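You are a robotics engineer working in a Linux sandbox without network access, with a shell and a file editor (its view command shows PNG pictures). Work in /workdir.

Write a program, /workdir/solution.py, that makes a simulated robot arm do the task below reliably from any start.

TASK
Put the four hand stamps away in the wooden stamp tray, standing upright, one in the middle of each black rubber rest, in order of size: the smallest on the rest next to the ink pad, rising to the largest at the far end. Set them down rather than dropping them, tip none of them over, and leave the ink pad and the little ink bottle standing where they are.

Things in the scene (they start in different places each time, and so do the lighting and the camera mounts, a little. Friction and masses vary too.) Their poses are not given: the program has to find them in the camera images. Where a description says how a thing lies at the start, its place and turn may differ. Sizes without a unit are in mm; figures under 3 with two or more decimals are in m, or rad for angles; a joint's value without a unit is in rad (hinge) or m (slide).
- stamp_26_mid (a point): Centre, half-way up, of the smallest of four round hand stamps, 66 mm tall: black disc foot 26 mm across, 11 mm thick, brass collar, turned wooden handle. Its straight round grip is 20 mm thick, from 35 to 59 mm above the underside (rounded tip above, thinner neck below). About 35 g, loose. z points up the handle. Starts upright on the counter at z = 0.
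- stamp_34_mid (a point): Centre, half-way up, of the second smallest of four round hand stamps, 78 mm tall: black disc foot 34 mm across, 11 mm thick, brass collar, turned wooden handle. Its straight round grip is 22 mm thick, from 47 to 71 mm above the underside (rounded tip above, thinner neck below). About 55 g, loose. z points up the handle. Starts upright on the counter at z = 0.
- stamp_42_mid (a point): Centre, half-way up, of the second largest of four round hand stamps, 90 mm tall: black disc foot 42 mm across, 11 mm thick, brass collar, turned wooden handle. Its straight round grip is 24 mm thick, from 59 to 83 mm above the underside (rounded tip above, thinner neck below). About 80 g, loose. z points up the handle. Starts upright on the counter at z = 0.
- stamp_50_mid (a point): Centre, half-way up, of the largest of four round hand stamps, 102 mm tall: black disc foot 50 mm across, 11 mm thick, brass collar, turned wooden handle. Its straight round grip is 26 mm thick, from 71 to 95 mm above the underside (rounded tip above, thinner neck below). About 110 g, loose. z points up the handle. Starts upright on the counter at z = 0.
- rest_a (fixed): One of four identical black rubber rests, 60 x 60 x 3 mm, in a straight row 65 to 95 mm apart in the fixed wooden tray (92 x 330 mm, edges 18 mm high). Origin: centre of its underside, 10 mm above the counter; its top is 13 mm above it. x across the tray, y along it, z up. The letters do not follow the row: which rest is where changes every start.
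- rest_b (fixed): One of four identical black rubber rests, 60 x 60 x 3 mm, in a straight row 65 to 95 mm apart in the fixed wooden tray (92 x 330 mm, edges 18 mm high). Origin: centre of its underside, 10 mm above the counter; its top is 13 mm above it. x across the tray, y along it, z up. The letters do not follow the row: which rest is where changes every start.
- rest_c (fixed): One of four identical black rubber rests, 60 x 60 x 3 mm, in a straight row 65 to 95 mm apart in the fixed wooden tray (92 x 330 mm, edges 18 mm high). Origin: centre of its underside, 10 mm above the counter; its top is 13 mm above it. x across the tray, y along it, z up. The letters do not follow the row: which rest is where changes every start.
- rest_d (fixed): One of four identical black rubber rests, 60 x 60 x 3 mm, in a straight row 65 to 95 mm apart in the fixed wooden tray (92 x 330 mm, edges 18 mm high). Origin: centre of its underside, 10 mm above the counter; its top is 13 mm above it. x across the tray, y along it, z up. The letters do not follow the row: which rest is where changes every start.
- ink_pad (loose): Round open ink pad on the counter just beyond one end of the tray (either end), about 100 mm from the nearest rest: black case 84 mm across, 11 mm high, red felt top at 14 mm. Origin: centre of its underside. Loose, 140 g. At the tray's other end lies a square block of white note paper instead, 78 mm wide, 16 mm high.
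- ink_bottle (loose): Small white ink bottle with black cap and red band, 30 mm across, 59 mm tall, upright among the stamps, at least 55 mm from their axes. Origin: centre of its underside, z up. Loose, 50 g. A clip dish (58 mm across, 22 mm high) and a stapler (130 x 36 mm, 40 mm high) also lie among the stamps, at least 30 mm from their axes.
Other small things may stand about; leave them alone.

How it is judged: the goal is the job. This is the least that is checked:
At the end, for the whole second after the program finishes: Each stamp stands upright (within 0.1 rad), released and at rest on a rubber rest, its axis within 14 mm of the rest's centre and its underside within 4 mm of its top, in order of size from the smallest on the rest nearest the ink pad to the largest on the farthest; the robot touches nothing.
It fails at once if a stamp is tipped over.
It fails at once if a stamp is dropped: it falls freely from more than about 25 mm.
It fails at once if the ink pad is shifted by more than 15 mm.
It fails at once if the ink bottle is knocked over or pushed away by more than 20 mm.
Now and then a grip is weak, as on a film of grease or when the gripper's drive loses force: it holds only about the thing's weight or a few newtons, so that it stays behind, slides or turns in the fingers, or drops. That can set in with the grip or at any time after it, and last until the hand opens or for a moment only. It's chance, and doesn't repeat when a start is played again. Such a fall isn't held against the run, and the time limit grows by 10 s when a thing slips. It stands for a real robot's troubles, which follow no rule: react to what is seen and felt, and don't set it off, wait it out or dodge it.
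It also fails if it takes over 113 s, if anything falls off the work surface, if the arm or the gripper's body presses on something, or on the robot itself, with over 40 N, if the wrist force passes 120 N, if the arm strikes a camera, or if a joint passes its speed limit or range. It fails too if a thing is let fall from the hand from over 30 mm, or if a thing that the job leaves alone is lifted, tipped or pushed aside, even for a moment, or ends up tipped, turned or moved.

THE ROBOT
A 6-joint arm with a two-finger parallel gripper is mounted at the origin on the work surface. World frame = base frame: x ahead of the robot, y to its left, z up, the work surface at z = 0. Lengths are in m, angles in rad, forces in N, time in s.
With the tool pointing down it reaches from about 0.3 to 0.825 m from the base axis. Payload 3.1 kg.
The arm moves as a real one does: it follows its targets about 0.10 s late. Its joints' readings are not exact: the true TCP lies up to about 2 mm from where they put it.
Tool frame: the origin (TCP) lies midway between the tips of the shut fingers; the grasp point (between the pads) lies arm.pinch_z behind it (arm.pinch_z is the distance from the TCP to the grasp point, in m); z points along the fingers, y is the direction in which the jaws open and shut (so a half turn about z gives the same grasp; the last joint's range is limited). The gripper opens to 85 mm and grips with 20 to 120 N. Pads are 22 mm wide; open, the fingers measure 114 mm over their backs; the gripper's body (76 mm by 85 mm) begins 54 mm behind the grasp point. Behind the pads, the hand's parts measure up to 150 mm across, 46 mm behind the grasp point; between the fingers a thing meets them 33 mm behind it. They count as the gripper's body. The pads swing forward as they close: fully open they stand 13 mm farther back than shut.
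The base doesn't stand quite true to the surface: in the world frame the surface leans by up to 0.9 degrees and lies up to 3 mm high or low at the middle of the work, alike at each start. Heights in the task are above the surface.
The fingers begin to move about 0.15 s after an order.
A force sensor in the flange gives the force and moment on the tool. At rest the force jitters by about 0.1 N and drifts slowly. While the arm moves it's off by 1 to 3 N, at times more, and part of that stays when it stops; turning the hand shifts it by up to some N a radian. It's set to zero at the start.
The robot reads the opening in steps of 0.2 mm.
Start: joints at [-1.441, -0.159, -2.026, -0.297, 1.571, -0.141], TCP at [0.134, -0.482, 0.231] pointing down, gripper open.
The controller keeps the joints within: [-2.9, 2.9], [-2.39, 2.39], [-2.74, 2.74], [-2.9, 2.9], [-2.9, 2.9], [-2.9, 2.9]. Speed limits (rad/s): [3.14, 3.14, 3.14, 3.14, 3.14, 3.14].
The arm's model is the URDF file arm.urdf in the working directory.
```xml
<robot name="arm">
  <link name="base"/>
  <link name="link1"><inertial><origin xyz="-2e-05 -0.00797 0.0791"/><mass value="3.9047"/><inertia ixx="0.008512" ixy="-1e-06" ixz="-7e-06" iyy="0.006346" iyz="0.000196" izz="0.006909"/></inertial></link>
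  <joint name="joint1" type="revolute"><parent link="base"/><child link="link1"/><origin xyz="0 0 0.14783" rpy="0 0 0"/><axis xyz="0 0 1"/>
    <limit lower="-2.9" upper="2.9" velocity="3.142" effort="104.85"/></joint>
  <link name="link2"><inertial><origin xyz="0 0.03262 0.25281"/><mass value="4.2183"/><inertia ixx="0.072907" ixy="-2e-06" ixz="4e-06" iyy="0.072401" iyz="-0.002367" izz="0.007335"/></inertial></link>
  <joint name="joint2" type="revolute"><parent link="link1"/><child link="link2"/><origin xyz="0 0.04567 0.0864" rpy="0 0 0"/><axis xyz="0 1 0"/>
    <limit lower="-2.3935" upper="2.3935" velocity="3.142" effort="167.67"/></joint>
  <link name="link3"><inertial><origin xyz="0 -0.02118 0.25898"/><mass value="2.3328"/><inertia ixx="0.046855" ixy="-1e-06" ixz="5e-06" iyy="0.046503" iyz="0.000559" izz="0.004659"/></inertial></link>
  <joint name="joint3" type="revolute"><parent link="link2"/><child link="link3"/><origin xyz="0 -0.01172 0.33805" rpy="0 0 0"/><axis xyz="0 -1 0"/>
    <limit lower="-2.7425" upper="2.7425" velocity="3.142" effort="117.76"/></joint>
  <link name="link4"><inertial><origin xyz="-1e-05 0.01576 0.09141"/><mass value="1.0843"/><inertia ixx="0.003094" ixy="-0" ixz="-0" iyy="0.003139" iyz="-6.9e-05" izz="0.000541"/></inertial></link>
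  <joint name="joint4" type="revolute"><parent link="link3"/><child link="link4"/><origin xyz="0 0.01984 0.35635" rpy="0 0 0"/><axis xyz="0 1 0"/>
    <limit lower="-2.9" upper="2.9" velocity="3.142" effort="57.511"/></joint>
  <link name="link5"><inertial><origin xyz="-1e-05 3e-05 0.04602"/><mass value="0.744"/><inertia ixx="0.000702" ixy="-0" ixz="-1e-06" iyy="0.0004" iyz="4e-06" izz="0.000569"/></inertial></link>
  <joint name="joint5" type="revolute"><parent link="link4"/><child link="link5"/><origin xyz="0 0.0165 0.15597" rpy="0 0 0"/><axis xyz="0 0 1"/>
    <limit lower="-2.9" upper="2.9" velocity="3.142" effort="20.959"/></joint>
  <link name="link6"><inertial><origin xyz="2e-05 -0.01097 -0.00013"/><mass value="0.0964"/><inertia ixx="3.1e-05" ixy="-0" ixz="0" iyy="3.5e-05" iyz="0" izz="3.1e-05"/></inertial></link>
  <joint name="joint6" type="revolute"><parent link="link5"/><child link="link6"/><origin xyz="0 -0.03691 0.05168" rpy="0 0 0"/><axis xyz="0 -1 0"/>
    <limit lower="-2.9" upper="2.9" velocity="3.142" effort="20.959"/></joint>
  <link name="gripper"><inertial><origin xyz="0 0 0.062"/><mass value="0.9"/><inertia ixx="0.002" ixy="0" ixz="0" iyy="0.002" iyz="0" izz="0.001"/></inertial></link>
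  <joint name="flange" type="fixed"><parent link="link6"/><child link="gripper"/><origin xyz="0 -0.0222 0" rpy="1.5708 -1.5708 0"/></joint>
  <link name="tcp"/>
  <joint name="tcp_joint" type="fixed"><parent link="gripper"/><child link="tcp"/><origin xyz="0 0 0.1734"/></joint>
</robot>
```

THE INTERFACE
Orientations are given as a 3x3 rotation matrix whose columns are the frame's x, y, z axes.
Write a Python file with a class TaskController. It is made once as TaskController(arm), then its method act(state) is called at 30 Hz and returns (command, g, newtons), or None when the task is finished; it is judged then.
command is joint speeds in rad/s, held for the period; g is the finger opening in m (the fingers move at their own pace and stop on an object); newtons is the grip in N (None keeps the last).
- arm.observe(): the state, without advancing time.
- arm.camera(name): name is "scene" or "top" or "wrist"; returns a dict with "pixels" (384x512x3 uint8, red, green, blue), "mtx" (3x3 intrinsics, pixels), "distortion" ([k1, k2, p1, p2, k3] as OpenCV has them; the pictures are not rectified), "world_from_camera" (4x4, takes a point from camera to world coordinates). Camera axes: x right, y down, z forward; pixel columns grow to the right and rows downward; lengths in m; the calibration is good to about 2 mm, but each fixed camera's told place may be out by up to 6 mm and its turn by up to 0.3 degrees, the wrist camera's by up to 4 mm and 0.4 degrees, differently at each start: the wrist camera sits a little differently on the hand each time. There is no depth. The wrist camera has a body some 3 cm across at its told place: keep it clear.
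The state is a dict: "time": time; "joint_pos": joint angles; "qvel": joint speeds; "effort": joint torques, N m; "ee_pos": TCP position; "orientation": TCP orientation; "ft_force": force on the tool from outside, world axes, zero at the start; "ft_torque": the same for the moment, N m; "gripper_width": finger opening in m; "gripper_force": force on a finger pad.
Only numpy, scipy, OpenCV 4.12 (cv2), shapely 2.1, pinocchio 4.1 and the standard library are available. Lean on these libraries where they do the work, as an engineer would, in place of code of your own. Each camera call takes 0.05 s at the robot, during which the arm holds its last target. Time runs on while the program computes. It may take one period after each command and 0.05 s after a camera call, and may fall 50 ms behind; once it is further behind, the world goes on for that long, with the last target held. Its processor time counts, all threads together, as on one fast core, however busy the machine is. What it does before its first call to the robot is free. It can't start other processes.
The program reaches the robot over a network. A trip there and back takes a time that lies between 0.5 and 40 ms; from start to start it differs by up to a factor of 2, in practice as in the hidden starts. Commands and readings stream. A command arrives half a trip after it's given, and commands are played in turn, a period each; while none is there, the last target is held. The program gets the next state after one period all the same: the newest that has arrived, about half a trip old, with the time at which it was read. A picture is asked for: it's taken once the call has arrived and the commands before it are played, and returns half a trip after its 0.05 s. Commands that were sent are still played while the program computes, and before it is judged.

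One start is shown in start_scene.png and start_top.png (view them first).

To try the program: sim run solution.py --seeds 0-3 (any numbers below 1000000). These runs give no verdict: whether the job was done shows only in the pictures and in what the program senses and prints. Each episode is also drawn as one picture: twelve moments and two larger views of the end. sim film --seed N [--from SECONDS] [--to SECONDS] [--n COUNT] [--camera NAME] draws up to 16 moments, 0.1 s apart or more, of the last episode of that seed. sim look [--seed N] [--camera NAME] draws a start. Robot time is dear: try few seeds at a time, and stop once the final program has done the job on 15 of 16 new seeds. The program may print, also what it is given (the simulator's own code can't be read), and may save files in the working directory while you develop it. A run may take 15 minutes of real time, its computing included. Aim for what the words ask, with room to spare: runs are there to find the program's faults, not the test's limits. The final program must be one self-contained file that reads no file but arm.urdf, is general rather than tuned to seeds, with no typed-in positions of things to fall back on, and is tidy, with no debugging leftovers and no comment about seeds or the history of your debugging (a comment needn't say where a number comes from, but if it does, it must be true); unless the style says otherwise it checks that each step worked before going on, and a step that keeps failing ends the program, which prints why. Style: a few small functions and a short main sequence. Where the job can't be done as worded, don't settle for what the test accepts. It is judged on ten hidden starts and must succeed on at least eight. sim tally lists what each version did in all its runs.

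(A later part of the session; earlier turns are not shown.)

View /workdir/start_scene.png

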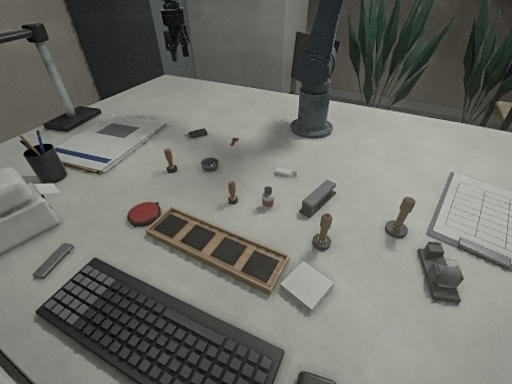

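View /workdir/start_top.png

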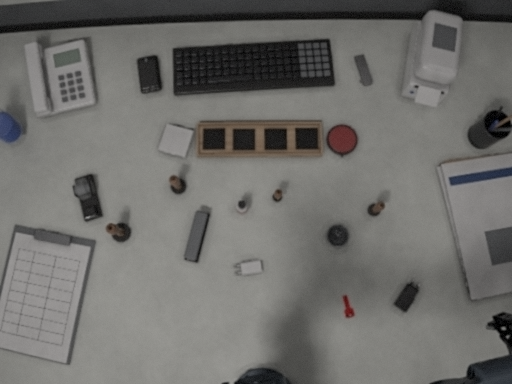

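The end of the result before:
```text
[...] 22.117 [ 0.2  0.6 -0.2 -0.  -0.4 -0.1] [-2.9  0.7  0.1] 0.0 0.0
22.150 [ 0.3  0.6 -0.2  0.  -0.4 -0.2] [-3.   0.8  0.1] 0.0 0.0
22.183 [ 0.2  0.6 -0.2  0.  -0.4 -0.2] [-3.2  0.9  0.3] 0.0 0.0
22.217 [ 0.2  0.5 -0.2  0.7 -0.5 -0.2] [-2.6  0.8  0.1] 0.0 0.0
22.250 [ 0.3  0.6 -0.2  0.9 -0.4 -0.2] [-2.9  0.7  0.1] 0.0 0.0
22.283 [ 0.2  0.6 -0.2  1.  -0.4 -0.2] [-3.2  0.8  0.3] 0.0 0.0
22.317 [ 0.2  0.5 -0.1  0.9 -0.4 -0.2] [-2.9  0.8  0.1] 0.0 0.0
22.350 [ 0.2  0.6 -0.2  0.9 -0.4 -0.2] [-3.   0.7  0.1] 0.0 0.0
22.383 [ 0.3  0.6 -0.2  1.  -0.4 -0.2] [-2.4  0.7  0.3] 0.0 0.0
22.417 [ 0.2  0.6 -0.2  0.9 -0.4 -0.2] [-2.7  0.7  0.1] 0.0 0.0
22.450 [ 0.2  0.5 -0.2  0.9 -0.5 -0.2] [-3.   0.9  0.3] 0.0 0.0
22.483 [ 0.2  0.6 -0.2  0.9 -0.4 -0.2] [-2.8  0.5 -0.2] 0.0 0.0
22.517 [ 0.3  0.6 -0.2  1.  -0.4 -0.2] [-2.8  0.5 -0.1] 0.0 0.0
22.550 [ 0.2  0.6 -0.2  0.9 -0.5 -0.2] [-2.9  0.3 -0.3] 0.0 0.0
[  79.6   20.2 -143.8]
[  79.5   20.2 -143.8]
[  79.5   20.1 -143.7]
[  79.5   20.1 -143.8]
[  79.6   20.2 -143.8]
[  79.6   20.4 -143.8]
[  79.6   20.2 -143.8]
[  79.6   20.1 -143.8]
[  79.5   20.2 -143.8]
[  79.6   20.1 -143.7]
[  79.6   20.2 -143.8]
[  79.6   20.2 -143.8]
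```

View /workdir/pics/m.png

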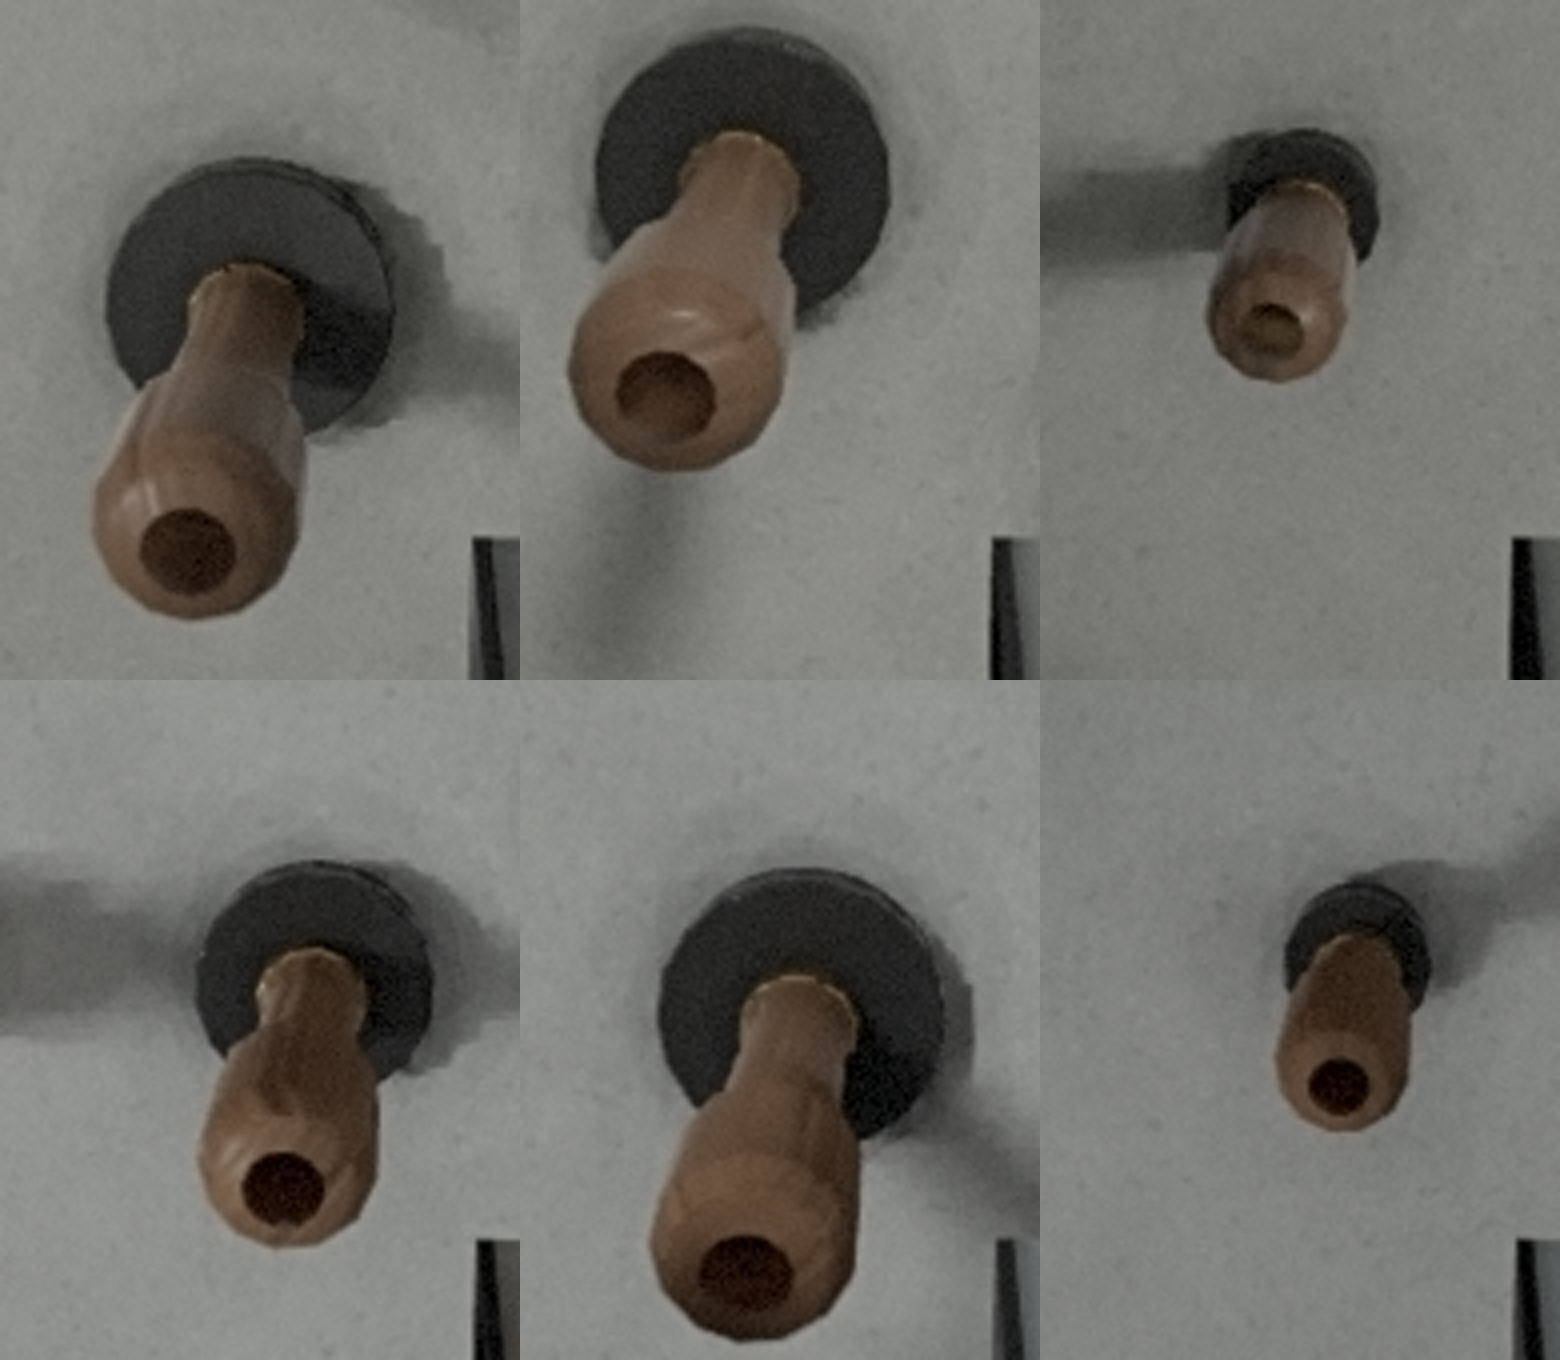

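```bash
cd /workdir; cat > dev/p1_vision.py <<'E'
"""Put four hand stamps on the rests of the stamp tray, smallest next to the ink pad.

The fixed cameras give a rough map. The wrist camera is calibrated on the rests and then
measures each stamp by fitting its outline. Every grasp and every set-down is checked, and a
stamp that slips is found again and picked up anew.
"""
from dataclasses import dataclass, field, replace

import cv2
import numpy as np
import pinocchio as pin
import shapely
from scipy.ndimage import gaussian_filter1d, map_coordinates
from scipy.optimize import least_squares, linear_sum_assignment
from scipy.spatial.transform import Rotation

cv2.setNumThreads(1)

UP = np.array([0.0, 0.0, 1.0])
TRAY_SIZE = (0.092, 0.330)
REST_SIDE, REST_TOP = 0.060, 0.013
FOOT_TOP = 0.011
GRIP_BOTTOM, GRIP_MIDDLE, GRIP_TOP = 0.031, 0.019, 0.007   # below a stamp's tip


class Failure(Exception):
    """The job cannot go on."""


@dataclass
class Stamp:
    foot: float     # radius
    grip: float     # radius
    height: float
    base: np.ndarray = field(default_factory=lambda: np.zeros(3))   # centre of the underside
    axis: np.ndarray = field(default_factory=UP.copy)

    @property
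    def name(self):
        return f"the {2000 * self.foot:.0f} mm stamp"

    def below_tip(self, depth):
        return self.base + (self.height - depth) * self.axis

    def centred_on(self, point, axis=UP):
        """The same stamp with the middle of its grip at the point."""
        return replace(self, base=point - (self.height - GRIP_MIDDLE) * axis, axis=axis)


SIZES = [Stamp(0.013, 0.010, 0.066), Stamp(0.017, 0.011, 0.078),
         Stamp(0.021, 0.012, 0.090), Stamp(0.025, 0.013, 0.102)]


def unit(v):
    return v / np.linalg.norm(v, axis=-1, keepdims=True)


def level(angle):
    """The horizontal unit vector with this heading."""
    return np.array([np.cos(angle), np.sin(angle), 0.0])


def turn(rotvec):
    return Rotation.from_rotvec(rotvec).as_matrix()


def grid(reach, step):
    """Horizontal offsets that cover a square."""
    x, y = np.meshgrid(*[np.arange(-reach, reach + step / 2, step)] * 2)
    return np.c_[x.ravel(), y.ravel(), np.zeros(x.size)]


# ---------------------------------------------------------------- pictures

class View:
    """A rectified, white-balanced picture and the camera that took it."""

    def __init__(self, shot, correction=np.eye(4)):
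        self.mtx = np.asarray(shot["mtx"])
        self.pose = shot["world_from_camera"] @ correction
        rgb = cv2.undistort(shot["pixels"], self.mtx, np.asarray(shot["distortion"]))
        rgb = cv2.GaussianBlur(rgb.astype(np.float32), (0, 0), 0.7)
        r, g, b = cv2.split(rgb / np.median(rgb[::4, ::4], axis=(0, 1)))
        self.light = (r + g + b) / 3          # about 1 on the counter
        self.warmth = (r - b) / (self.light + 0.1)
        self.redness = (r - g) / (self.light + 0.1)
        hue = (g - b) / np.maximum(r - b, 0.01)
        self.wood = (self.warmth > 0.15) & (hue > 0.2) & (hue < 0.8)

    def project(self, points, pose=None):
        pose = self.pose if pose is None else pose
        image = (points - pose[:3, 3]) @ (pose[:3, :3] @ self.mtx.T)
        return image[..., :2] / image[..., 2:]

    def on_plane(self, pixels, z):
        pixels = np.reshape(pixels, (-1, 2))
        rays = np.c_[pixels, np.ones(len(pixels))] @ (self.pose[:3, :3] @ np.linalg.inv(self.mtx)).T
        return self.pose[:3, 3] + rays * (z - self.pose[2, 3]) / rays[:, 2:]

    def sample(self, image, pixels, order=1):
        return map_coordinates(image, [pixels[..., 1], pixels[..., 0]], output=np.float32,
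                               order=order, mode="nearest")

    def edges(self, pixels, normals, reach):
        """Distance along each outward normal to the clearest edge, and that edge's contrast."""
        steps = np.arange(-reach, reach + 0.1, 0.25)
        lines = pixels[:, None] + steps[:, None] * normals[:, None]
        light, warmth = (gaussian_filter1d(self.sample(image, lines), 2, order=1) * 4
                         for image in (np.sqrt(self.light), self.warmth * self.light))
        contrast = np.hypot(light, 0.5 * warmth)
        best = np.argmax(contrast * (1 - 0.4 * (steps / reach) ** 2), axis=1)
        return steps[best], contrast[np.arange(len(best)), best]


def blobs(mask, mode=cv2.RETR_EXTERNAL):
    return cv2.findContours(mask.astype(np.uint8), mode, cv2.CHAIN_APPROX_NONE)[0]


def bounding_box(view, contour, z):
    """Centre, sorted side lengths and long-side direction of a contour laid on a level plane."""
    rect = cv2.minAreaRect(view.on_plane(contour, z)[:, :2].astype(np.float32))
    (x, y), (length, width), angle = rect
    return np.array([x, y, z]), sorted((length, width)), level(np.radians(angle + 90 * (width > length)))


# ---------------------------------------------------------------- the tray

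def find_tray(top, scene):
    """Rough centre of the tray and its direction from the ink pad to the far end."""
    solid = cv2.drawContours(np.zeros(top.wood.shape, np.uint8), blobs(top.wood), -1, 1, cv2.FILLED)
    solid = cv2.morphologyEx(solid, cv2.MORPH_OPEN, np.ones((17, 17), np.uint8))
    for contour in blobs(solid):
        centre, sides, along = bounding_box(top, contour, REST_TOP)
        if np.allclose(sides, TRAY_SIZE, atol=0.035):
            ends = [centre + side * (TRAY_SIZE[1] / 2 + 0.05) * along + grid(0.03, 0.005) for side in (-1, 1)]
            red = [sum(v.sample(v.redness, v.project(end)).mean() for v in (top, scene)) for end in ends]
            if abs(red[0] - red[1]) < 0.15:
                raise Failure("the ink pad is not to be seen at either end of the tray")
            return centre, along * np.sign(red[0] - red[1])
    raise Failure("the tray is not to be seen")


def find_rests(view, along):
    """Pixel centres of the rests that are wholly in view: square holes in the wood."""
    sides = np.array([along, -along, np.cross(UP, along), np.cross(along, UP)])
    spread = np.linspace(-0.02, 0.02, 15)[:, None]
    rim = np.array([side * REST_SIDE / 2 + spread * np.cross(UP, side) for side in sides]).reshape(-1, 3)
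    outward = np.repeat(sides, len(spread), axis=0)
    found = []
    for contour in blobs(view.wood & (view.light > 0.3), cv2.RETR_LIST):
        centre, size, _ = bounding_box(view, contour, REST_TOP)
        if not np.allclose(size, REST_SIDE, atol=0.008) or view.sample(view.warmth, view.project(centre[None])) > 0.15:
            continue
        pixels = view.project(centre + rim)
        normals = unit(view.project(centre + rim + 0.001 * outward) - pixels)
        shift, _ = view.edges(pixels, normals, 4)
        seen = view.on_plane(pixels + shift[:, None] * normals, REST_TOP)
        reach = np.median(np.sum((seen - centre) * outward, axis=1).reshape(4, -1), axis=1)
        found.append(view.project(centre + reach @ sides / 2))
    return found


def calibrate(views, along):
    """Solve for the wrist camera's mounting error and the rests' centres, ink pad end first."""
    sightings = [(view, pixel) for view in views for pixel in find_rests(view, along)]
    rough = np.reshape([view.on_plane(pixel, REST_TOP) for view, pixel in sightings], (-1, 3))
    order = np.argsort(rough @ along)
    label = np.zeros(len(rough), int)
    label[order[1:]] = np.cumsum(np.diff(rough[order] @ along) > REST_SIDE / 2)
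    if len(set(label)) != 4 or len(label) < 8:
        return None
    guess = np.array([rough[label == i].mean(axis=0) for i in range(4)])

    def unpack(x):
        rests = guess + np.c_[x[6:14].reshape(4, 2), x[14] + x[15] * (guess - guess.mean(axis=0)) @ along]
        return pin.SE3(turn(x[3:6]), x[:3]).homogeneous, rests

    def misfit(x):
        correction, rests = unpack(x)
        errors = [view.project(rests[i], view.pose @ correction) - pixel
                  for i, (view, pixel) in zip(label, sightings)]
        return np.r_[np.ravel(errors) / 0.4, x[:3] / 0.0025, x[3:6] / 0.004, x[14] / 0.004, x[15] / 0.01]

    fit = least_squares(misfit, np.zeros(16), loss="soft_l1", x_scale=0.003)
    return unpack(fit.x) if np.median(np.abs(fit.fun)) < 3 else None


# ---------------------------------------------------------------- the stamps

def rough_stamps(top, scene, tray, along):
    """Grip positions of wooden things outside the tray that both fixed cameras see, likeliest first."""
    z = 0.06
    rows, columns = np.indices(top.wood.shape)
    offset = top.on_plane(np.dstack([columns, rows]), REST_TOP) - tray
    in_tray = ((np.abs(offset @ np.cross(UP, along)) < TRAY_SIZE[0] / 2 + 0.008)
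               & (np.abs(offset @ along) < TRAY_SIZE[1] / 2 + 0.008)).reshape(rows.shape)
    mask = cv2.morphologyEx((top.wood & ~in_tray).astype(np.uint8), cv2.MORPH_OPEN, np.ones((3, 3), np.uint8))
    _, _, stats, centres = cv2.connectedComponentsWithStats(mask)
    near_wood = cv2.dilate(scene.wood.astype(np.uint8), np.ones((13, 13), np.uint8))
    found = []
    for area, point in zip(stats[1:, cv2.CC_STAT_AREA], top.on_plane(centres[1:], z)):
        if 0.27 < np.hypot(*point[:2]) < 0.8 and point[0] > 0.1 and area < 400:
            confirmed = scene.sample(near_wood, scene.project(point[None]))[0]
            found.append((min(area, 50) + 50 * confirmed, point))
    return [point for _, point in sorted(found, key=lambda item: -item[0])]


def rings(stamp, profile):
    """Points on circles about the stamp's axis; the profile lists (height, radius)."""
    u = unit(np.cross(stamp.axis, np.eye(3)[np.argmin(np.abs(stamp.axis))]))
    angles = np.linspace(0, 2 * np.pi, 40, endpoint=False)
    circle = np.outer(np.cos(angles), u) + np.outer(np.sin(angles), np.cross(stamp.axis, u))
    return np.vstack([stamp.base + h * stamp.axis + r * circle for h, r in profile])


def outline(view, stamp):
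    """Visible outline of the grip and the foot: 3D points, image normals, and which are wood."""
    tip, r = stamp.height, stamp.grip
    head = rings(stamp, [(tip - GRIP_BOTTOM, r), (tip - GRIP_TOP, r), (tip - 0.003, 0.82 * r), (tip, 0.47 * r)])
    neck = rings(stamp, [(FOOT_TOP, 0.8 * r), (tip - GRIP_BOTTOM - 0.004, 0.85 * r)])
    foot = rings(stamp, [(0.0, stamp.foot), (FOOT_TOP, stamp.foot)])
    head_shape, neck_shape = (shapely.MultiPoint(view.project(part)).convex_hull.buffer(1.5) for part in (head, neck))
    result = []
    for part, cover in ((head, neck_shape), (foot, neck_shape | head_shape)):
        pixels = view.project(part)
        hull = cv2.convexHull(pixels.astype(np.float32), returnPoints=False).ravel()
        hull = np.r_[hull, hull[0]]
        sides = np.diff(pixels[hull], axis=0)
        arc = np.r_[0, np.cumsum(np.linalg.norm(sides, axis=1))]
        at = np.linspace(0, arc[-1], 48, endpoint=False)
        points = np.column_stack([np.interp(at, arc, part[hull, k]) for k in range(3)])
        normals = unit(sides[np.searchsorted(arc, at, "right") - 1][:, ::-1] * [1, -1])
        visible = ~shapely.contains_xy(cover, view.project(points))
        result.append((points[visible], normals[visible], np.full(visible.sum(), part is head)))
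    return [np.concatenate(column) for column in zip(*result)]


def match(view, stamp, offsets=np.zeros((1, 3))):
    """How well the picture shows the stamp at each offset, from 0 to 1."""
    points, normals, wooden = outline(view, stamp)
    pixels = view.project(points + offsets[:, None])
    inner, outer = pixels - 2 * normals, pixels + 2 * normals
    light_in, light_out, warm_in, warm_out = (view.sample(image, at, order=0)
                                              for image in (view.light, view.warmth) for at in (inner, outer))
    edge = np.abs(light_out - light_in) + np.abs(warm_out * light_out - warm_in * light_in)
    fitting = np.where(wooden, np.clip(warm_in / 0.25, 0, 1), np.clip((0.9 - light_in) / 0.3, 0, 1))
    return np.mean(fitting * (0.2 + 0.8 * np.minimum(edge / 0.3, 1)), axis=1)


def search(view, guesses, reach):
    """The best of the guessed stamps, each slid about within reach."""
    best = []
    for stamp in guesses:
        for offsets in (grid(reach, 0.002), grid(0.002, 0.001)):
            scores = match(view, stamp, offsets)
            stamp = replace(stamp, base=stamp.base + offsets[np.argmax(scores)])
        best.append((scores.max(), stamp))
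    return max(best, key=lambda item: item[0])[1]


def refine(views, guess, shift_sd, turn_sd=0.001):
    """Fit the stamp's pose to the edges; the deviations say how far the guess may be out."""
    pivot = guess.below_tip(GRIP_MIDDLE)
    deviation = np.r_[np.broadcast_to(shift_sd, 3), np.broadcast_to(turn_sd, 3)]
    x, stamp = np.zeros(6), guess
    for reach in (5, 3, 2):
        targets = []
        for view in views:
            points, normals, _ = outline(view, stamp)
            pixels = view.project(points)
            shift, contrast = view.edges(pixels, normals, reach)
            local = (points - pivot - x[:3]) @ turn(x[3:])
            targets.append((view, local, pixels + shift[:, None] * normals,
                            normals * np.minimum(contrast / 0.05, 1)[:, None]))

        def misfit(x):
            errors = [np.sum((view.project(local @ turn(x[3:]).T + pivot + x[:3]) - seen) * normals, axis=1)
                      for view, local, seen, normals in targets]
            return np.r_[np.arcsinh(np.concatenate(errors) / 0.5) / 3, x / deviation]

        x = least_squares(misfit, x, x_scale=deviation, max_nfev=8).x
        stamp = guess.centred_on(pivot + x[:3], turn(x[3:]) @ guess.axis)
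    return stamp
E
cat > dev/t1.py <<'E'
import sys,pickle,time;sys.path.insert(0,'dev')
from p1_vision import *
np.set_printoptions(precision=1,suppress=True,linewidth=200)
for k in (0,1):
    d=pickle.load(open(f'data/c0_{k}.pkl','rb'));top,sc=View(d['top']),View(d['scene']);c,al=find_tray(top,sc);print(c*1e3,al*10,np.array(rough_stamps(top,sc,c,al))*1e3)
ims=[]
for k in (0,1):
    log,tr=pickle.load(open(f'data/c1_{k}.pkl','rb'))
    top,sc=View(log[0][1]),View(log[1][1]);c,al=find_tray(top,sc);rs=rough_stamps(top,sc,c,al);print(c*1e3,al*10,np.array(rs)*1e3)
    vs=[View(l[1]) for l in log[2:5]]; print([len(find_rests(v,al)) for v in vs])
    t=time.time();C,rests=calibrate(vs,al);print(time.time()-t,C[:3,3]*1e3,pin.log3(C[:3,:3])*1e3,rests*1e3)
    for i in range(5,13,2):
        vs=[View(log[j][1],C) for j in (i,i+1)]
        p=min(rs,key=lambda p:np.linalg.norm(p-log[i][2]['ee_pos']))*[1,1,0]
        t=time.time();ss=[search(vs[0],[replace(s,base=p)],0.024) for s in SIZES]; t=time.time()-t
        ss=[refine(vs[:1],s,(0.005,0.005,0.004)) for s in ss]
        sc_=[match(vs[0],s)[0] for s in ss]; s=ss[np.argmax(sc_)]
        print(np.array(sc_)*100,'t %.2f'%t,p*1e3)
        for v in (vs[:1],vs[1:],vs):
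            t=time.time();r=refine(v,replace(s,base=s.base*[1,1,0]),(0.005,0.005,0.004));print('   ',r.base*1e3,'%.2f'%(time.time()-t))
        r2=refine(vs,r,0.005,0.2);print('    free',r2.base*1e3,r2.axis*100)
        for v,j in zip(vs,(i,i+1)):
            sh=log[j][1];im=cv2.resize(cv2.undistort(sh['pixels'],sh['mtx'],np.array(sh['distortion']))[130:290,160:270,::-1],None,fx=3,fy=3)
            P,N,W=outline(v,r)
            for q,n in zip(v.project(P),N):
                q=(q-[160,130]+.5)*3-.5;cv2.line(im,tuple(q.round().astype(int)),tuple((q+4*n).round().astype(int)),(0,255,0))
            ims.append(im)
cv2.imwrite('pics/m.png',np.vstack([np.hstack(ims[i:i+6]) for i in (0,5,10)]))
E
python dev/t1.py
```

View /workdir/pics/m.png

```text
[584.2   7.8  13. ] [-2.2  9.8  0. ] [[ 474.1 -173.8   60. ]
 [ 471.6   52.3   60. ]
 [ 464.3  336.3   60. ]
 [ 446.   -42.1   60. ]]
[682.1  25.1  13. ] [  0.3 -10.   -0. ] [[ 576.9    7.9   60. ]
 [ 539.6  -99.7   60. ]
 [ 471.6  300.9   60. ]
 [ 404.8 -152.5   60. ]]
[ 631.  -139.9   13. ] [3.3 9.4 0. ] [[ 511.7   16.8   60. ]
 [ 425.5 -145.1   60. ]
 [ 376.2 -319.3   60. ]
 [ 435.2  303.1   60. ]]
[3, 4, 3]
0.04556870460510254 [0.6 0.1 0.2] [-0.3  1.   0.9] [[ 589.1 -248.2   12.9]
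 [ 617.2 -177.5   13.3]
 [ 645.1  -96.    13.6]
 [ 672.   -18.9   14. ]]
[67.4 82.6 36.9 31.8] t 0.04 [ 376.2 -319.3    0. ]
    [ 377.1 -320.7   -4.2] 0.02
    [ 377.6 -322.8   -2.5] 0.02
    [ 378.  -322.2   -0.6] 0.03
    free [ 378.4 -322.     0.2] [ -0.6  -0.7 100. ]
[62.4 59.9 62.4 84.1] t 0.03 [ 425.5 -145.1    0. ]
    [ 422.9 -140.2   -0.5] 0.02
    [ 423.7 -141.2    0. ] 0.01
    [ 423.8 -140.8    1.3] 0.02
    free [ 423.9 -140.4    1.5] [  0.   -0.9 100. ]
[62.5 64.6 80.2 41.7] t 0.03 [511.7  16.8   0. ]
    [511.5  20.   -1.6] 0.02
    [513.   18.6  -1. ] 0.01
    [512.9  19.5   1.4] 0.02
    free [513.1  19.9   2. ] [  0.1  -0.6 100. ]
[85.  34.1 23.4 17.9] t 0.04 [435.2 303.1   0. ]
    [435.2 309.2  -0.7] 0.01
    [437.2 308.9   0.4] 0.01
    [436.7 309.7   3. ] 0.03
    free [436.8 310.    3.7] [  0.2  -0.6 100. ]
[588.8 -16.9  13. ] [-1.4 -9.9 -0. ] [[ 540.6  308.    60. ]
 [ 480.6   50.5   60. ]
 [ 439.9  -92.2   60. ]
 [ 334.  -268.4   60. ]]
[3, 4, 3]
0.03515625 [-0.6 -2.1 -0.5] [ 0.3 -1.  -0.2] [[ 602.5  105.3   13.7]
 [ 588.5   26.2   13.3]
 [ 575.9  -53.    12.9]
 [ 565.4 -131.3   12.4]]
[98.2 38.9 32.1 27.2] t 0.03 [ 334.  -268.4    0. ]
    [ 328.6 -275.2   -4.9] 0.02
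    [ 328.6 -277.4   -2.9] 0.02
    [ 329.5 -276.8   -0.6] 0.03
    free [ 329.8 -276.4    0.2] [ -0.3  -0.7 100. ]
[73.  70.7 96.5 39.3] t 0.03 [439.9 -92.2   0. ]
    [435.1 -94.1  -3.1] 0.01
    [436.1 -96.   -1.7] 0.01
    [436.5 -95.    0.4] 0.02
    free [436.9 -94.4   1.5] [ -0.2  -0.8 100. ]
[66.3 79.8 28.3 20.5] t 0.03 [480.6  50.5   0. ]
    [477.2  50.4  -2.1] 0.01
    [478.4  48.8  -1.5] 0.01
    [478.5  49.9   1.3] 0.02
    free [478.8  50.4   2.1] [ -0.2  -0.4 100. ]
[61.9 60.5 65.3 96.9] t 0.03 [540.6 308.    0. ]
    [533.6 307.3  -0.2] 0.01
    [534.9 306.4   0.8] 0.01
    [534.7 307.3   2.3] 0.02
    free [534.9 307.9   3.1] [ -0.1  -0.6 100. ]
```

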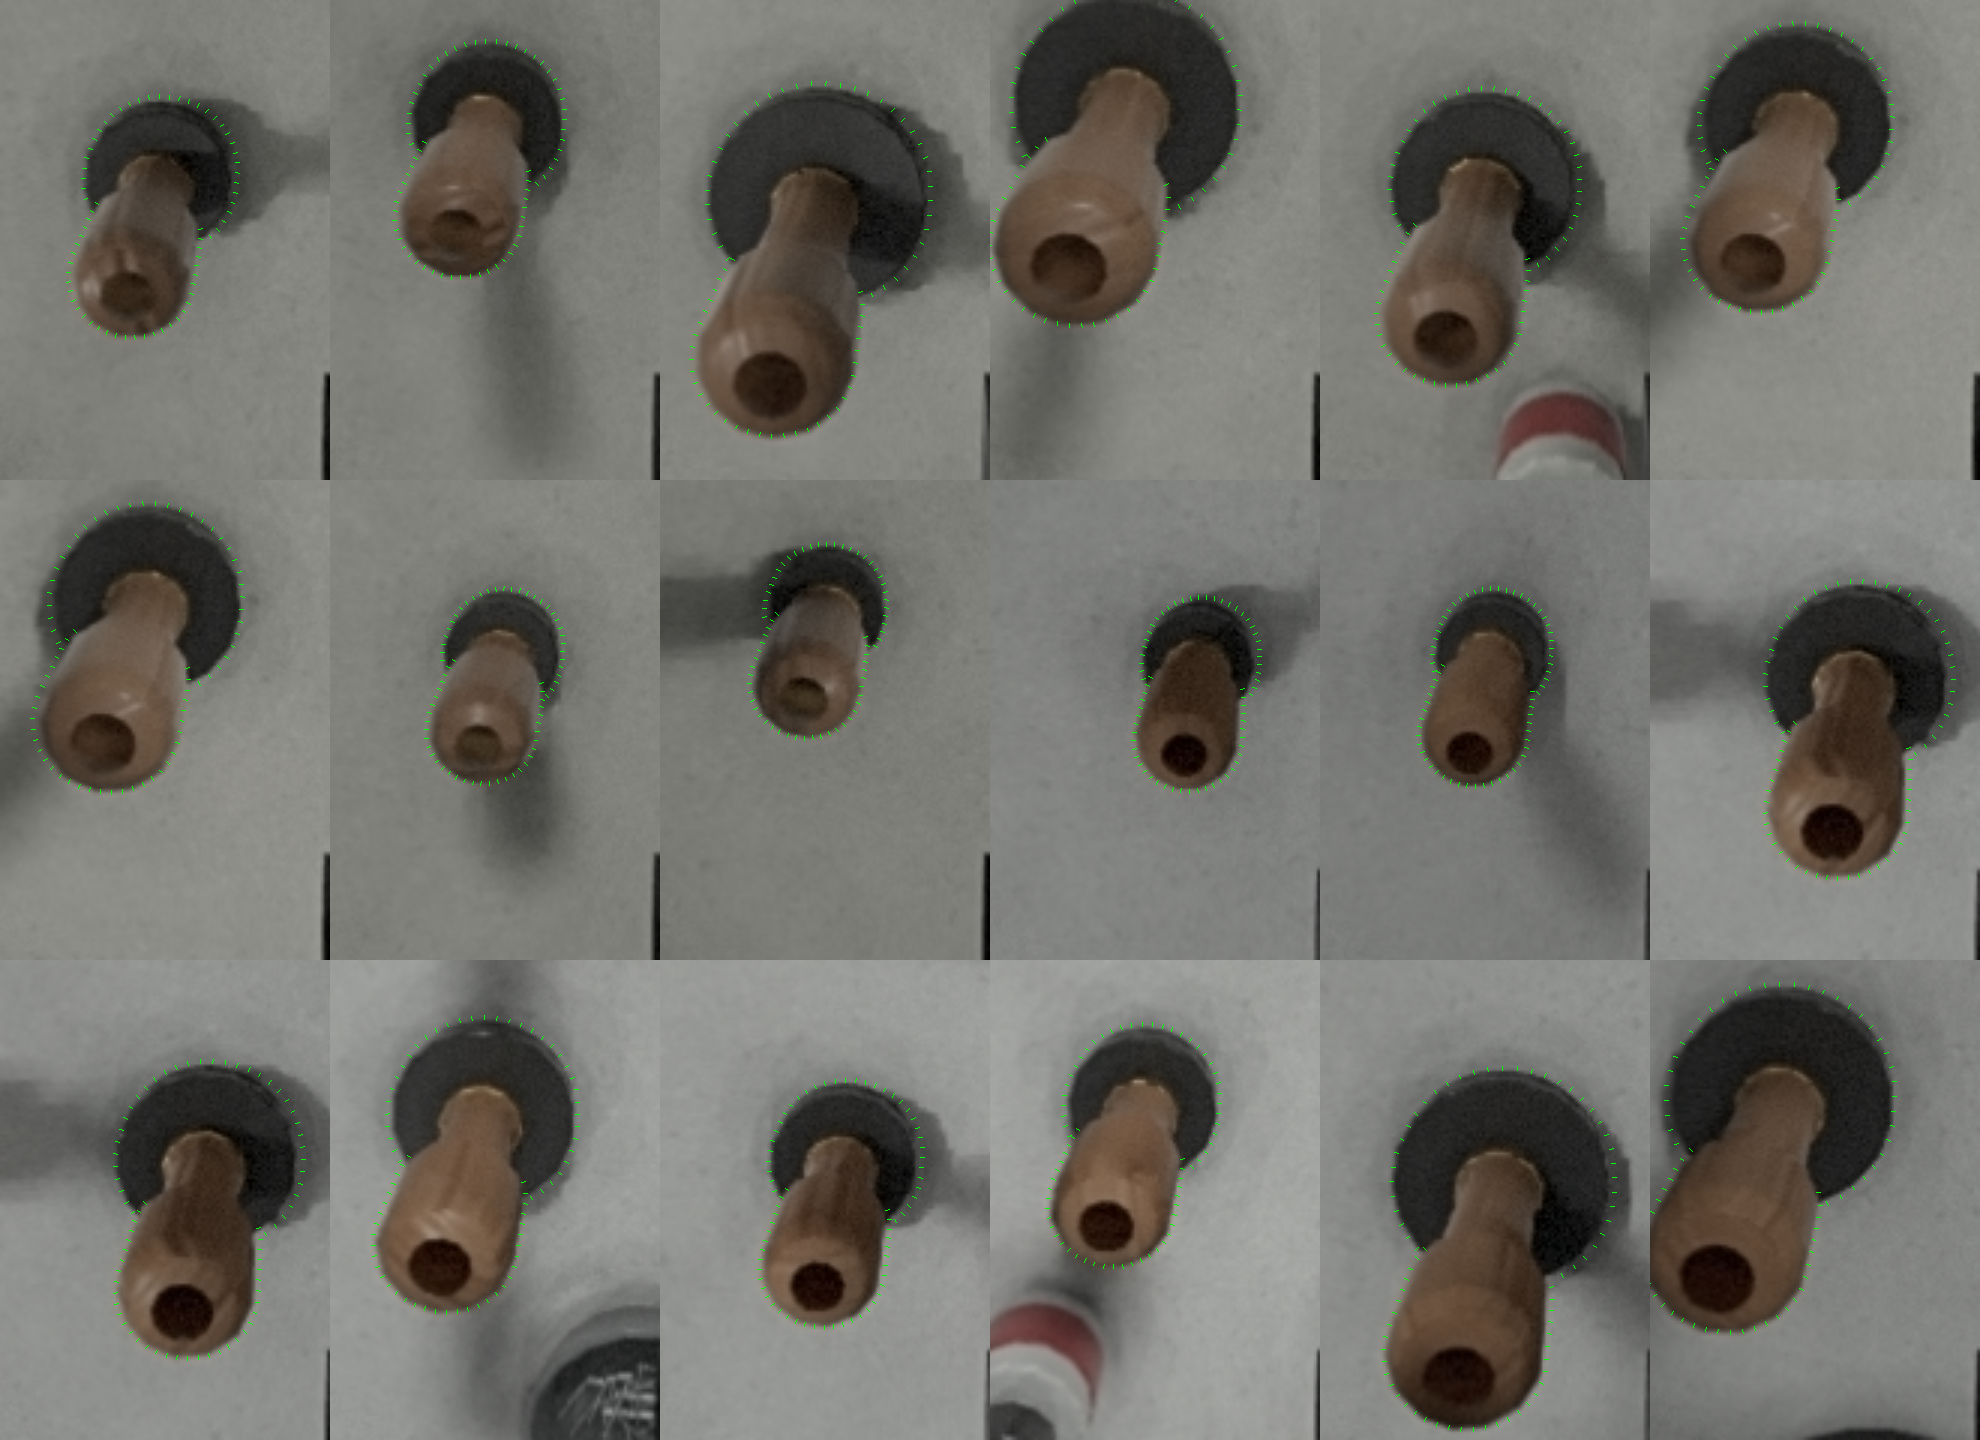

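```bash
cd /workdir; python - <<'E'
s=open('dev/p1_vision.py').read()
s=s.replace("(np.sqrt(self.light), self.warmth * self.light)","(self.light, self.warmth * self.light)").replace("np.hypot(light, 0.5 * warmth)","np.hypot(light, 0.7 * warmth)")
s=s.replace('''def search(''','''def sharpness(view, stamp):
    """The share of the stamp's outline that lies right on an edge."""
    points, normals, _ = outline(view, stamp)
    shift, contrast = view.edges(view.project(points), normals, 3)
    return np.mean((np.abs(shift) <= 1) & (contrast > 0.03))


def search(''')
s=s.replace('''

class Failure''','''
PERIOD = 1 / 30
START_JOINTS = np.array([-1.441, -0.159, -2.026, -0.297, 1.571, -0.141])
JOINT_LIMITS = np.array([2.9, 2.39, 2.74, 2.9, 2.9, 2.9]) - 0.03
JOINT_SPEED = 2.2
GRIP_FORCE = 40.0
GRIP_DEPTH = 0.040      # fingertips below the stamp's tip
JAW_CLEARANCE = 0.011   # between each open pad and the grip
STAPLER_TOP, CLUTTER_TOP = 0.040, 0.070
TRAVEL_Z, SURVEY_Z = 0.16, 0.22
ATTEMPTS = 5


class Failure''')
open('dev/p1_vision.py','w').write(s)
E
cat > dev/p2_task.py <<'E'


def identify(view, point, counter_z):
    """Each size of stamp fitted upright near the point, with its score."""
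    fits = [search(view, [replace(size, base=np.r_[point[:2], counter_z])], 0.026) for size in SIZES]
    fits = [refine([view], stamp, (0.005, 0.005, 0.003)) for stamp in fits]
    return fits, [match(view, stamp)[0] * sharpness(view, stamp) for stamp in fits]


def choose_grasp(view, stamp, others):
    """Hand yaw and grip depth that keep the fingers off whatever stands beside the stamp."""
    around = view.project(stamp.base + grid(0.09, 0.006))
    counter = np.median(view.sample(view.light, around))
    clutter = (np.abs(view.light / counter - 1) > 0.15) | (np.abs(view.warmth) > 0.15)
    own = rings(stamp, [(0, stamp.foot + 0.003), (stamp.height, stamp.grip + 0.003)])
    clutter = cv2.fillConvexPoly(clutter.astype(np.float32), cv2.convexHull(view.project(own).astype(np.int32)), 0)
    nearness = cv2.GaussianBlur(clutter, (0, 0), 8)
    x, y = np.meshgrid(np.linspace(-0.016, 0.016, 9), stamp.grip + JAW_CLEARANCE + np.linspace(0, 0.024, 7))
    fingers = np.array([(a, side * b, z) for a, b in zip(x.ravel(), y.ravel()) for side in (-1, 1)
                        for z in (0.02, STAPLER_TOP)])
    options = []
    for twist in np.radians(np.arange(-90, 91, 10)):
        yaw = heading(stamp.base) + twist
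        pixels = view.project(stamp.base + fingers @ turn(yaw * UP).T)
        neighbours = np.abs([(other.base - stamp.base) @ turn(yaw * UP) for other in others])
        crowded = np.sum((neighbours[:, 0] < 0.045) & (neighbours[:, 1] < 0.085))
        cost = view.sample(nearness, pixels).mean() + 0.1 * crowded + 0.003 * abs(twist)
        options.append((cost, yaw, view.sample(clutter, pixels).mean() < 0.02))
    _, yaw, clear = min(options)
    return yaw, GRIP_DEPTH if clear else min(GRIP_DEPTH, stamp.height - STAPLER_TOP - 0.004)


# ---------------------------------------------------------------- the robot

def heading(v):
    return np.arctan2(v[1], v[0])


def hand_pose(position, yaw, lean=(0.0, 0.0)):
    """TCP position, heading of the tool's x axis, and a level rotation vector that leans the hand."""
    return np.r_[position, yaw, lean[:2]]


def frame(pose):
    return pin.SE3(turn(np.r_[pose[4:], 0]) @ turn(pose[3] * UP) @ np.diag([1.0, -1.0, -1.0]), pose[:3])


class Robot:
    """Motions are generators that yield joint speeds, one set per period."""

    def __init__(self, arm):
        self.arm = arm
        self.model = pin.buildModelFromUrdf("arm.urdf")
        self.data = self.model.createData()
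        self.tcp = self.model.getFrameId("tcp")
        self.state = None
        self.joints = START_JOINTS.copy()
        start = self.forward(self.joints)
        self.pose = hand_pose(start.translation, heading(start.rotation[:, 0]))
        self.opening = 0.085
        self.camera_correction = np.eye(4)

    @property
    def hand(self):
        return pin.SE3(np.asarray(self.state["orientation"]), np.asarray(self.state["ee_pos"]))

    def forward(self, joints):
        pin.framesForwardKinematics(self.model, self.data, joints)
        return self.data.oMf[self.tcp].copy()

    def inverse(self, pose, joints):
        """Joints for the pose next to the given ones, or None."""
        goal = frame(pose)
        for _ in range(20):
            error = pin.log6(self.forward(joints).actInv(goal)).vector
            if np.abs(error).max() < 1e-5:
                return joints if np.all(np.abs(joints) < JOINT_LIMITS) else None
            jacobian = pin.computeFrameJacobian(self.model, self.data, joints, self.tcp)
            joints = joints + np.linalg.solve(jacobian.T @ jacobian + 1e-5 * np.eye(6), jacobian.T @ error)
        return None

    def plan(self, *poses):
        """Joints along straight lines through the poses, or None if out of reach."""
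        path = [self.joints]
        for start, end in zip((self.pose, *poses), poses):
            for pose in np.linspace(start, end, 13)[1:]:
                path.append(self.inverse(pose, path[-1]))
                if path[-1] is None:
                    return None
        return np.array(path)

    def step(self, pose):
        joints = self.inverse(pose, self.joints)
        if joints is None:
            raise Failure(f"the hand cannot reach {pose[:3].round(3)}")
        speeds = (joints - self.joints) / PERIOD
        self.pose, self.joints = pose, joints
        yield speeds

    def move(self, pose, acceleration=2.0, stop=lambda: False):
        """A smooth straight move. Returns False if stop() cut it short."""
        start, path = self.pose, self.plan(pose)
        if path is None:
            raise Failure(f"the hand cannot reach {pose[:3].round(3)}")
        sweep = np.abs(np.diff(path, axis=0)).max() * (len(path) - 1)
        duration = max(np.sqrt(5.8 * np.linalg.norm(pose[:3] - start[:3]) / acceleration),
                       np.sqrt(5.8 * sweep / (6 * acceleration)), 1.875 * sweep / JOINT_SPEED, 0.1)
        for t in np.linspace(0, 1, int(duration / PERIOD) + 2)[1:]:
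            if stop():
                return False
            yield from self.step(start + (pose - start) * t ** 3 * (10 - 15 * t + 6 * t * t))
        return True

    def rise(self, z, **options):
        return (yield from self.move(np.r_[self.pose[:2], z, self.pose[3:]], **options))

    def wait(self, seconds):
        for _ in range(round(seconds / PERIOD)):
            yield np.zeros(6)

    def settle(self, tolerance=0.002):
        yield from self.wait(0.2)
        for _ in range(15):
            if np.abs(self.state["joint_pos"] - self.joints).max() < tolerance:
                break
            yield from self.wait(PERIOD)

    def look(self):
        yield from self.settle(0.004)
        return View(self.arm.camera("wrist"), self.camera_correction)

    def fingers(self, opening):
        """Move the fingers and wait until they stand still."""
        self.opening = opening
        yield from self.wait(0.3)
        for _ in range(12):
            before = self.state["gripper_width"]
            yield from self.wait(0.1)
            if abs(self.state["gripper_width"] - before) < 0.0005:
                break

    def pushed(self, newtons):
        """A test for whether the upward force has grown by this much from now."""
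        before = self.state["ft_force"][2]
        return lambda: self.state["ft_force"][2] - before > newtons

    def touch_down(self, z, margin=0.005):
        """Go down until something is felt, which should be at z. Returns whether it was."""
        yield from self.settle()
        hit = self.pushed(6.0)
        if (yield from self.rise(min(z + margin, self.pose[2]), acceleration=0.3, stop=hit)):
            yield from self.wait(0.3)
            touching = self.pushed(2.0)
            while not (touching() or hit()):
                if self.pose[2] < z - margin:
                    return False
                yield from self.step(self.pose - np.r_[0.012 * PERIOD * UP, 0, 0, 0])
        yield from self.rise(self.state["ee_pos"][2])
        return True


# ---------------------------------------------------------------- the job

def survey_tray(robot, tray, along):
    """Look at the tray with the hand turned three ways; calibrate the camera; return the rests."""
    across = (heading(along) + np.pi) % np.pi - np.pi / 2
    for z in (SURVEY_Z, SURVEY_Z + 0.04):
        views = []
        for twist in (-np.pi / 2, 0, np.pi / 2):
            yield from robot.move(hand_pose(np.r_[tray[:2], z], across + twist))
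            views.append((yield from robot.look()))
        result = calibrate(views, along)
        if result:
            robot.camera_correction, rests = result
            return rests
    raise Failure("the four rests could not be measured")


def look_over(robot, point, twist=0.0):
    """A wrist picture from high up, with the point's surroundings clear of the fingers."""
    yaw = heading(point) + twist
    yield from robot.move(hand_pose(np.r_[point[:2], SURVEY_Z] - 0.02 * level(yaw), yaw))
    return (yield from robot.look())


def survey_stamps(robot, candidates, counter_z):
    """Look at the candidates until all four sizes are found. Returns stamps and their pictures."""
    looks = []
    for point in sorted(candidates[:4], key=heading, reverse=True) + candidates[4:8]:
        view = yield from look_over(robot, point)
        looks.append((view, *identify(view, point, counter_z)))
        scores = np.array([look[2] for look in looks]).T
        sizes, chosen = linear_sum_assignment(scores, maximize=True)
        if len(chosen) == 4 and scores[sizes, chosen].min() > 0.4:
            return [looks[j][1][i] for i, j in zip(sizes, chosen)], [looks[j][0] for j in chosen]
    raise Failure("the four stamps were not all found")


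def holding(robot, stamp):
    return abs(robot.state["gripper_width"] - 2 * stamp.grip) < 0.004


def in_hand(robot, held):
    """Measure the held stamp again. Its pose is given and returned in the tool frame."""
    view = yield from robot.look()
    hand = robot.hand
    stamp = refine([view], moved(held, hand), 0.004, 0.03)
    print("   in hand", moved(stamp, hand.inverse()).base.round(4), moved(stamp, hand.inverse()).axis.round(3), held.base.round(4), match(view, stamp), sharpness(view, stamp))
    return moved(stamp, hand.inverse())


def moved(stamp, transform):
    return replace(stamp, base=transform.act(stamp.base), axis=transform.rotation @ stamp.axis)


def pick(robot, stamp, view, others):
    yaw, depth = choose_grasp(view, stamp, others)
    robot.opening = 2 * (stamp.grip + JAW_CLEARANCE)
    yield from robot.move(hand_pose(np.r_[stamp.base[:2], TRAVEL_Z - 0.02], yaw))
    stamp = refine([view, (yield from robot.look())], stamp, 0.004)
    print(stamp.name, stamp.base.round(4), round(yaw, 2), depth)
    grasp = hand_pose(stamp.below_tip(depth), yaw)
    yield from robot.move(np.r_[grasp[:2], robot.pose[2:]])
    if not (yield from robot.move(grasp, 0.6, robot.pushed(8.0))):
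        raise Failure("hit")
    yield from robot.settle(0.001)
    held = moved(stamp, robot.hand.inverse())
    yield from in_hand(robot, held)
    yield from robot.fingers(0.0)
    yield from in_hand(robot, held)
    yield from robot.rise(robot.pose[2] + 0.012, acceleration=0.5)
    yield from in_hand(robot, held)
    return held


def place(robot, held, rest, along):
    z = 0.12 + held.height
    yield from robot.rise(z, acceleration=0.8)
    yaw = heading(along) + np.pi * np.round((robot.pose[3] - heading(along)) / np.pi)
    if abs(yaw - heading(rest)) > 2.5:
        yaw -= np.pi * np.sign(yaw)
    yield from robot.move(hand_pose(np.r_[rest[:2], z], yaw), 0.8)
    yield from robot.rise(rest[2] + held.height + 0.005, acceleration=0.8)
    yield from in_hand(robot, held)
    t = yield from robot.touch_down(rest[2] + held.base[2])
    print("   touch", t, robot.pose[2] - rest[2] - held.base[2], robot.state["time"])
    yield from robot.fingers(2 * (held.grip + JAW_CLEARANCE))
    yield from robot.rise(TRAVEL_Z)
    view = yield from robot.look()
    stamp = refine([view], replace(held, base=rest, axis=UP), (0.005, 0.005, 0.001))
    print("   placed", (stamp.base - rest).round(4), match(view, stamp), sharpness(view, stamp))


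def job(robot):
    top, scene = View(robot.arm.camera("top")), View(robot.arm.camera("scene"))
    tray, along = find_tray(top, scene)
    rests = yield from survey_tray(robot, tray, along)
    stamps, views = yield from survey_stamps(robot, rough_stamps(top, scene, tray, along),
                                             rests[:, 2].mean() - REST_TOP)
    for i in reversed(range(4)):
        held = yield from pick(robot, stamps[i], views[i], stamps[:i] + stamps[i + 1:])
        yield from place(robot, held, rests[i], along)


class TaskController:
    def __init__(self, arm):
        self.robot = Robot(arm)
        self.job = job(self.robot)

    def act(self, state):
        self.robot.state = state
        try:
            return next(self.job), self.robot.opening, GRIP_FORCE
        except StopIteration:
            return None
        except Failure as failure:
            print(f"Stopped: {failure}.")
            return None
E
cat > dev/p3_log.py <<'E'


import pickle as _pk, time as _tm, os as _os
class _Arm:
    def __init__(s, arm, c): s.a, s.c, s.pinch_z = arm, c, arm.pinch_z
    def camera(s, n):
        v = s.a.camera(n); s.c.shots.append((n, v, s.c.robot.state)); return v
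_TC = TaskController
class TaskController(_TC):
    def __init__(s, arm):
        s.shots, s.tr = [], []
        super().__init__(_Arm(arm, s))
    def act(s, st):
        s.tr.append((st, s.robot.pose.copy(), s.robot.opening))
        try: r = super().act(st)
        except Exception:
            import traceback; print(traceback.format_exc()); r = None
        if r is None or st['time'] > 111 and not hasattr(s, 'saved'):
            s.saved = 1
            f = 'data/r_%d.pkl' % (int(_tm.time() * 1000) % 10 ** 9); print('log', f, 't=%.1f' % st['time'])
            _pk.dump((s.shots, s.tr, s.robot.camera_correction), open(f, 'wb'))
        return r
E
python dev/t1.py | grep -A3 ' t 0' | head -24; cat dev/p1_vision.py dev/p2_task.py dev/p3_log.py > dev/run.py; sim run dev/run.py --seeds 0-1
```

```text
[66.7 82.3 37.3 30.7] t 0.03 [ 376.2 -319.3    0. ]
    [ 377.3 -321.    -3.3] 0.02
    [ 377.8 -322.7   -2. ] 0.02
    [ 378.  -322.2   -0.6] 0.02
--
[60.9 58.6 62.7 84.3] t 0.03 [ 425.5 -145.1    0. ]
    [ 423.1 -140.4    0.1] 0.01
    [ 423.9 -141.     0.7] 0.01
    [ 423.9 -140.8    1.4] 0.02
--
[63.2 64.6 79.7 41.3] t 0.02 [511.7  16.8   0. ]
    [511.8  19.9  -0.9] 0.02
    [513.   18.9  -0.4] 0.01
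    [513.   19.5   1.4] 0.02
--
[85.1 35.6 23.9 16.5] t 0.02 [435.2 303.1   0. ]
    [435.5 309.3  -0.2] 0.01
    [437.1 309.2   1.1] 0.01
    [436.8 309.7   3. ] 0.02
--
[98.2 40.1 33.2 26.3] t 0.03 [ 334.  -268.4    0. ]
    [ 328.8 -275.4   -4.2] 0.01
    [ 328.8 -277.3   -2.1] 0.01
    [ 329.6 -276.7   -0.3] 0.02
seed 0: ran (12.98 s)
  peaks (forces smoothed over 0.04 s; joint_speed as a share of its limit): {'wrist_N': 3.1, 'joint_speed': 0.7}
  printed:
    Stopped: the four rests could not be measured.
    log data/r_217886650.pkl t=11.6
seed 1: ran (57.93 s, 0.3 s of it while the program computed)
  peaks (forces smoothed over 0.04 s; joint_speed as a share of its limit): {'wrist_N': 13.32, 'joint_speed': 0.68}
  printed:
    the 50 mm stamp [ 0.4809 -0.1843 -0.0015] -1.24 0.04
       in hand [-0.0002 -0.0002  0.061 ] [-0.005  0.003 -1.   ] [-0.0001 -0.0001  0.0619] [0.8633924] 0.987012987012987
       in hand [-0.0001 -0.0002  0.0608] [-0.002 -0.003 -1.   ] [-0.0001 -0.0001  0.0619] [0.74205786] 0.8181818181818182
       in hand [ 0.0001 -0.0002  0.0606] [-0.003 -0.004 -1.   ] [-0.0001 -0.0001  0.0619] [0.6860476] 0.7922077922077922
       in hand [-0.0006  0.      0.0603] [ 0.01  -0.003 -1.   ] [-0.0001 -0.0001  0.0619] [0.62070405] 0.7894736842105263
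       touch True -0.001494613981735303 20.0917
       placed [ 0.0008 -0.0003 -0.0002] [0.65334827] 0.7777777777777778
    the 42 mm stamp [ 0.4784  0.0445 -0.0018] -0.43 0.04
       in hand [ 0.0001 -0.      0.0488] [-0.012  0.006 -1.   ] [-0.0001  0.0001  0.0504] [0.697756] 0.9868421052631579
       in hand [-0.0001 -0.0003  0.0493] [ 0.005  0.002 -1.   ] [-0.0001  0.0001  0.0504] [0.66628176] 0.7105263157894737
       in hand [-0.0001 -0.0004  0.0494] [ 0.004  0.002 -1.   ] [-0.0001  0.0001  0.0504] [0.6375797] 0.7236842105263158
       in hand [-0.0013 -0.0003  0.0502] [ 0.014 -0.002 -1.   ] [-0.0001  0.0001  0.0504] [0.6046628] 0.7105263157894737
       touch True -0.0034749699785545235 31.5417
       placed [ 0.0003 -0.0011 -0.0003] [0.62027985] 0.6901408450704225
    the 34 mm stamp [4.729e-01 3.352e-01 3.000e-04] -0.26 0.04
       in hand [-0.0004 -0.0001  0.0372] [-0.011  0.003 -1.   ] [-0.0003  0.0003  0.0383] [0.8409632] 0.9736842105263158
       in hand [-0.0004 -0.0003  0.0374] [-0.009 -0.007 -1.   ] [-0.0003  0.0003  0.0383] [0.7759282] 0.7894736842105263
       in hand [-0.0007 -0.0004  0.038 ] [ 0.002 -0.005 -1.   ] [-0.0003  0.0003  0.0383] [0.69151926] 0.7105263157894737
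       in hand [-0.002  -0.0002  0.0383] [ 0.016 -0.009 -1.   ] [-0.0003  0.0003  0.0383] [0.6059864] 0.618421052631579
       touch True -0.002336890367706977 43.5917
       placed [ 0.0008 -0.0008 -0.0001] [0.6250437] 0.6811594202898551
    the 26 mm stamp [ 0.4531 -0.051  -0.0026] -0.46 0.04
       in hand [-0.0004  0.0001  0.0249] [-0.011  0.005 -1.   ] [-0.0002  0.0001  0.0264] [0.8465964] 0.9863013698630136
       in hand [-0.0009 -0.0004  0.0263] [-0.007 -0.009 -1.   ] [-0.0002  0.0001  0.0264] [0.690193] 0.6756756756756757
       in hand [-0.0008 -0.0005  0.0263] [-0.009 -0.011 -1.   ] [-0.0002  0.0001  0.0264] [0.68142575] 0.6756756756756757
       in hand [-0.0013 -0.0003  0.0275] [-0.01  -0.014 -1.   ] [-0.0002  0.0001  0.0264] [0.5552057] 0.6438356164383562
       touch True -0.0038419078176094024 55.1417
       placed [ 0.0003 -0.0013 -0.    ] [0.6485334] 0.6865671641791045
    log data/r_217931055.pkl t=56.5
seed 0 drawn, picture: /workdir/pics/film_6_0.png
seed 1 drawn, picture: /workdir/pics/film_6_1.png
2 run
```

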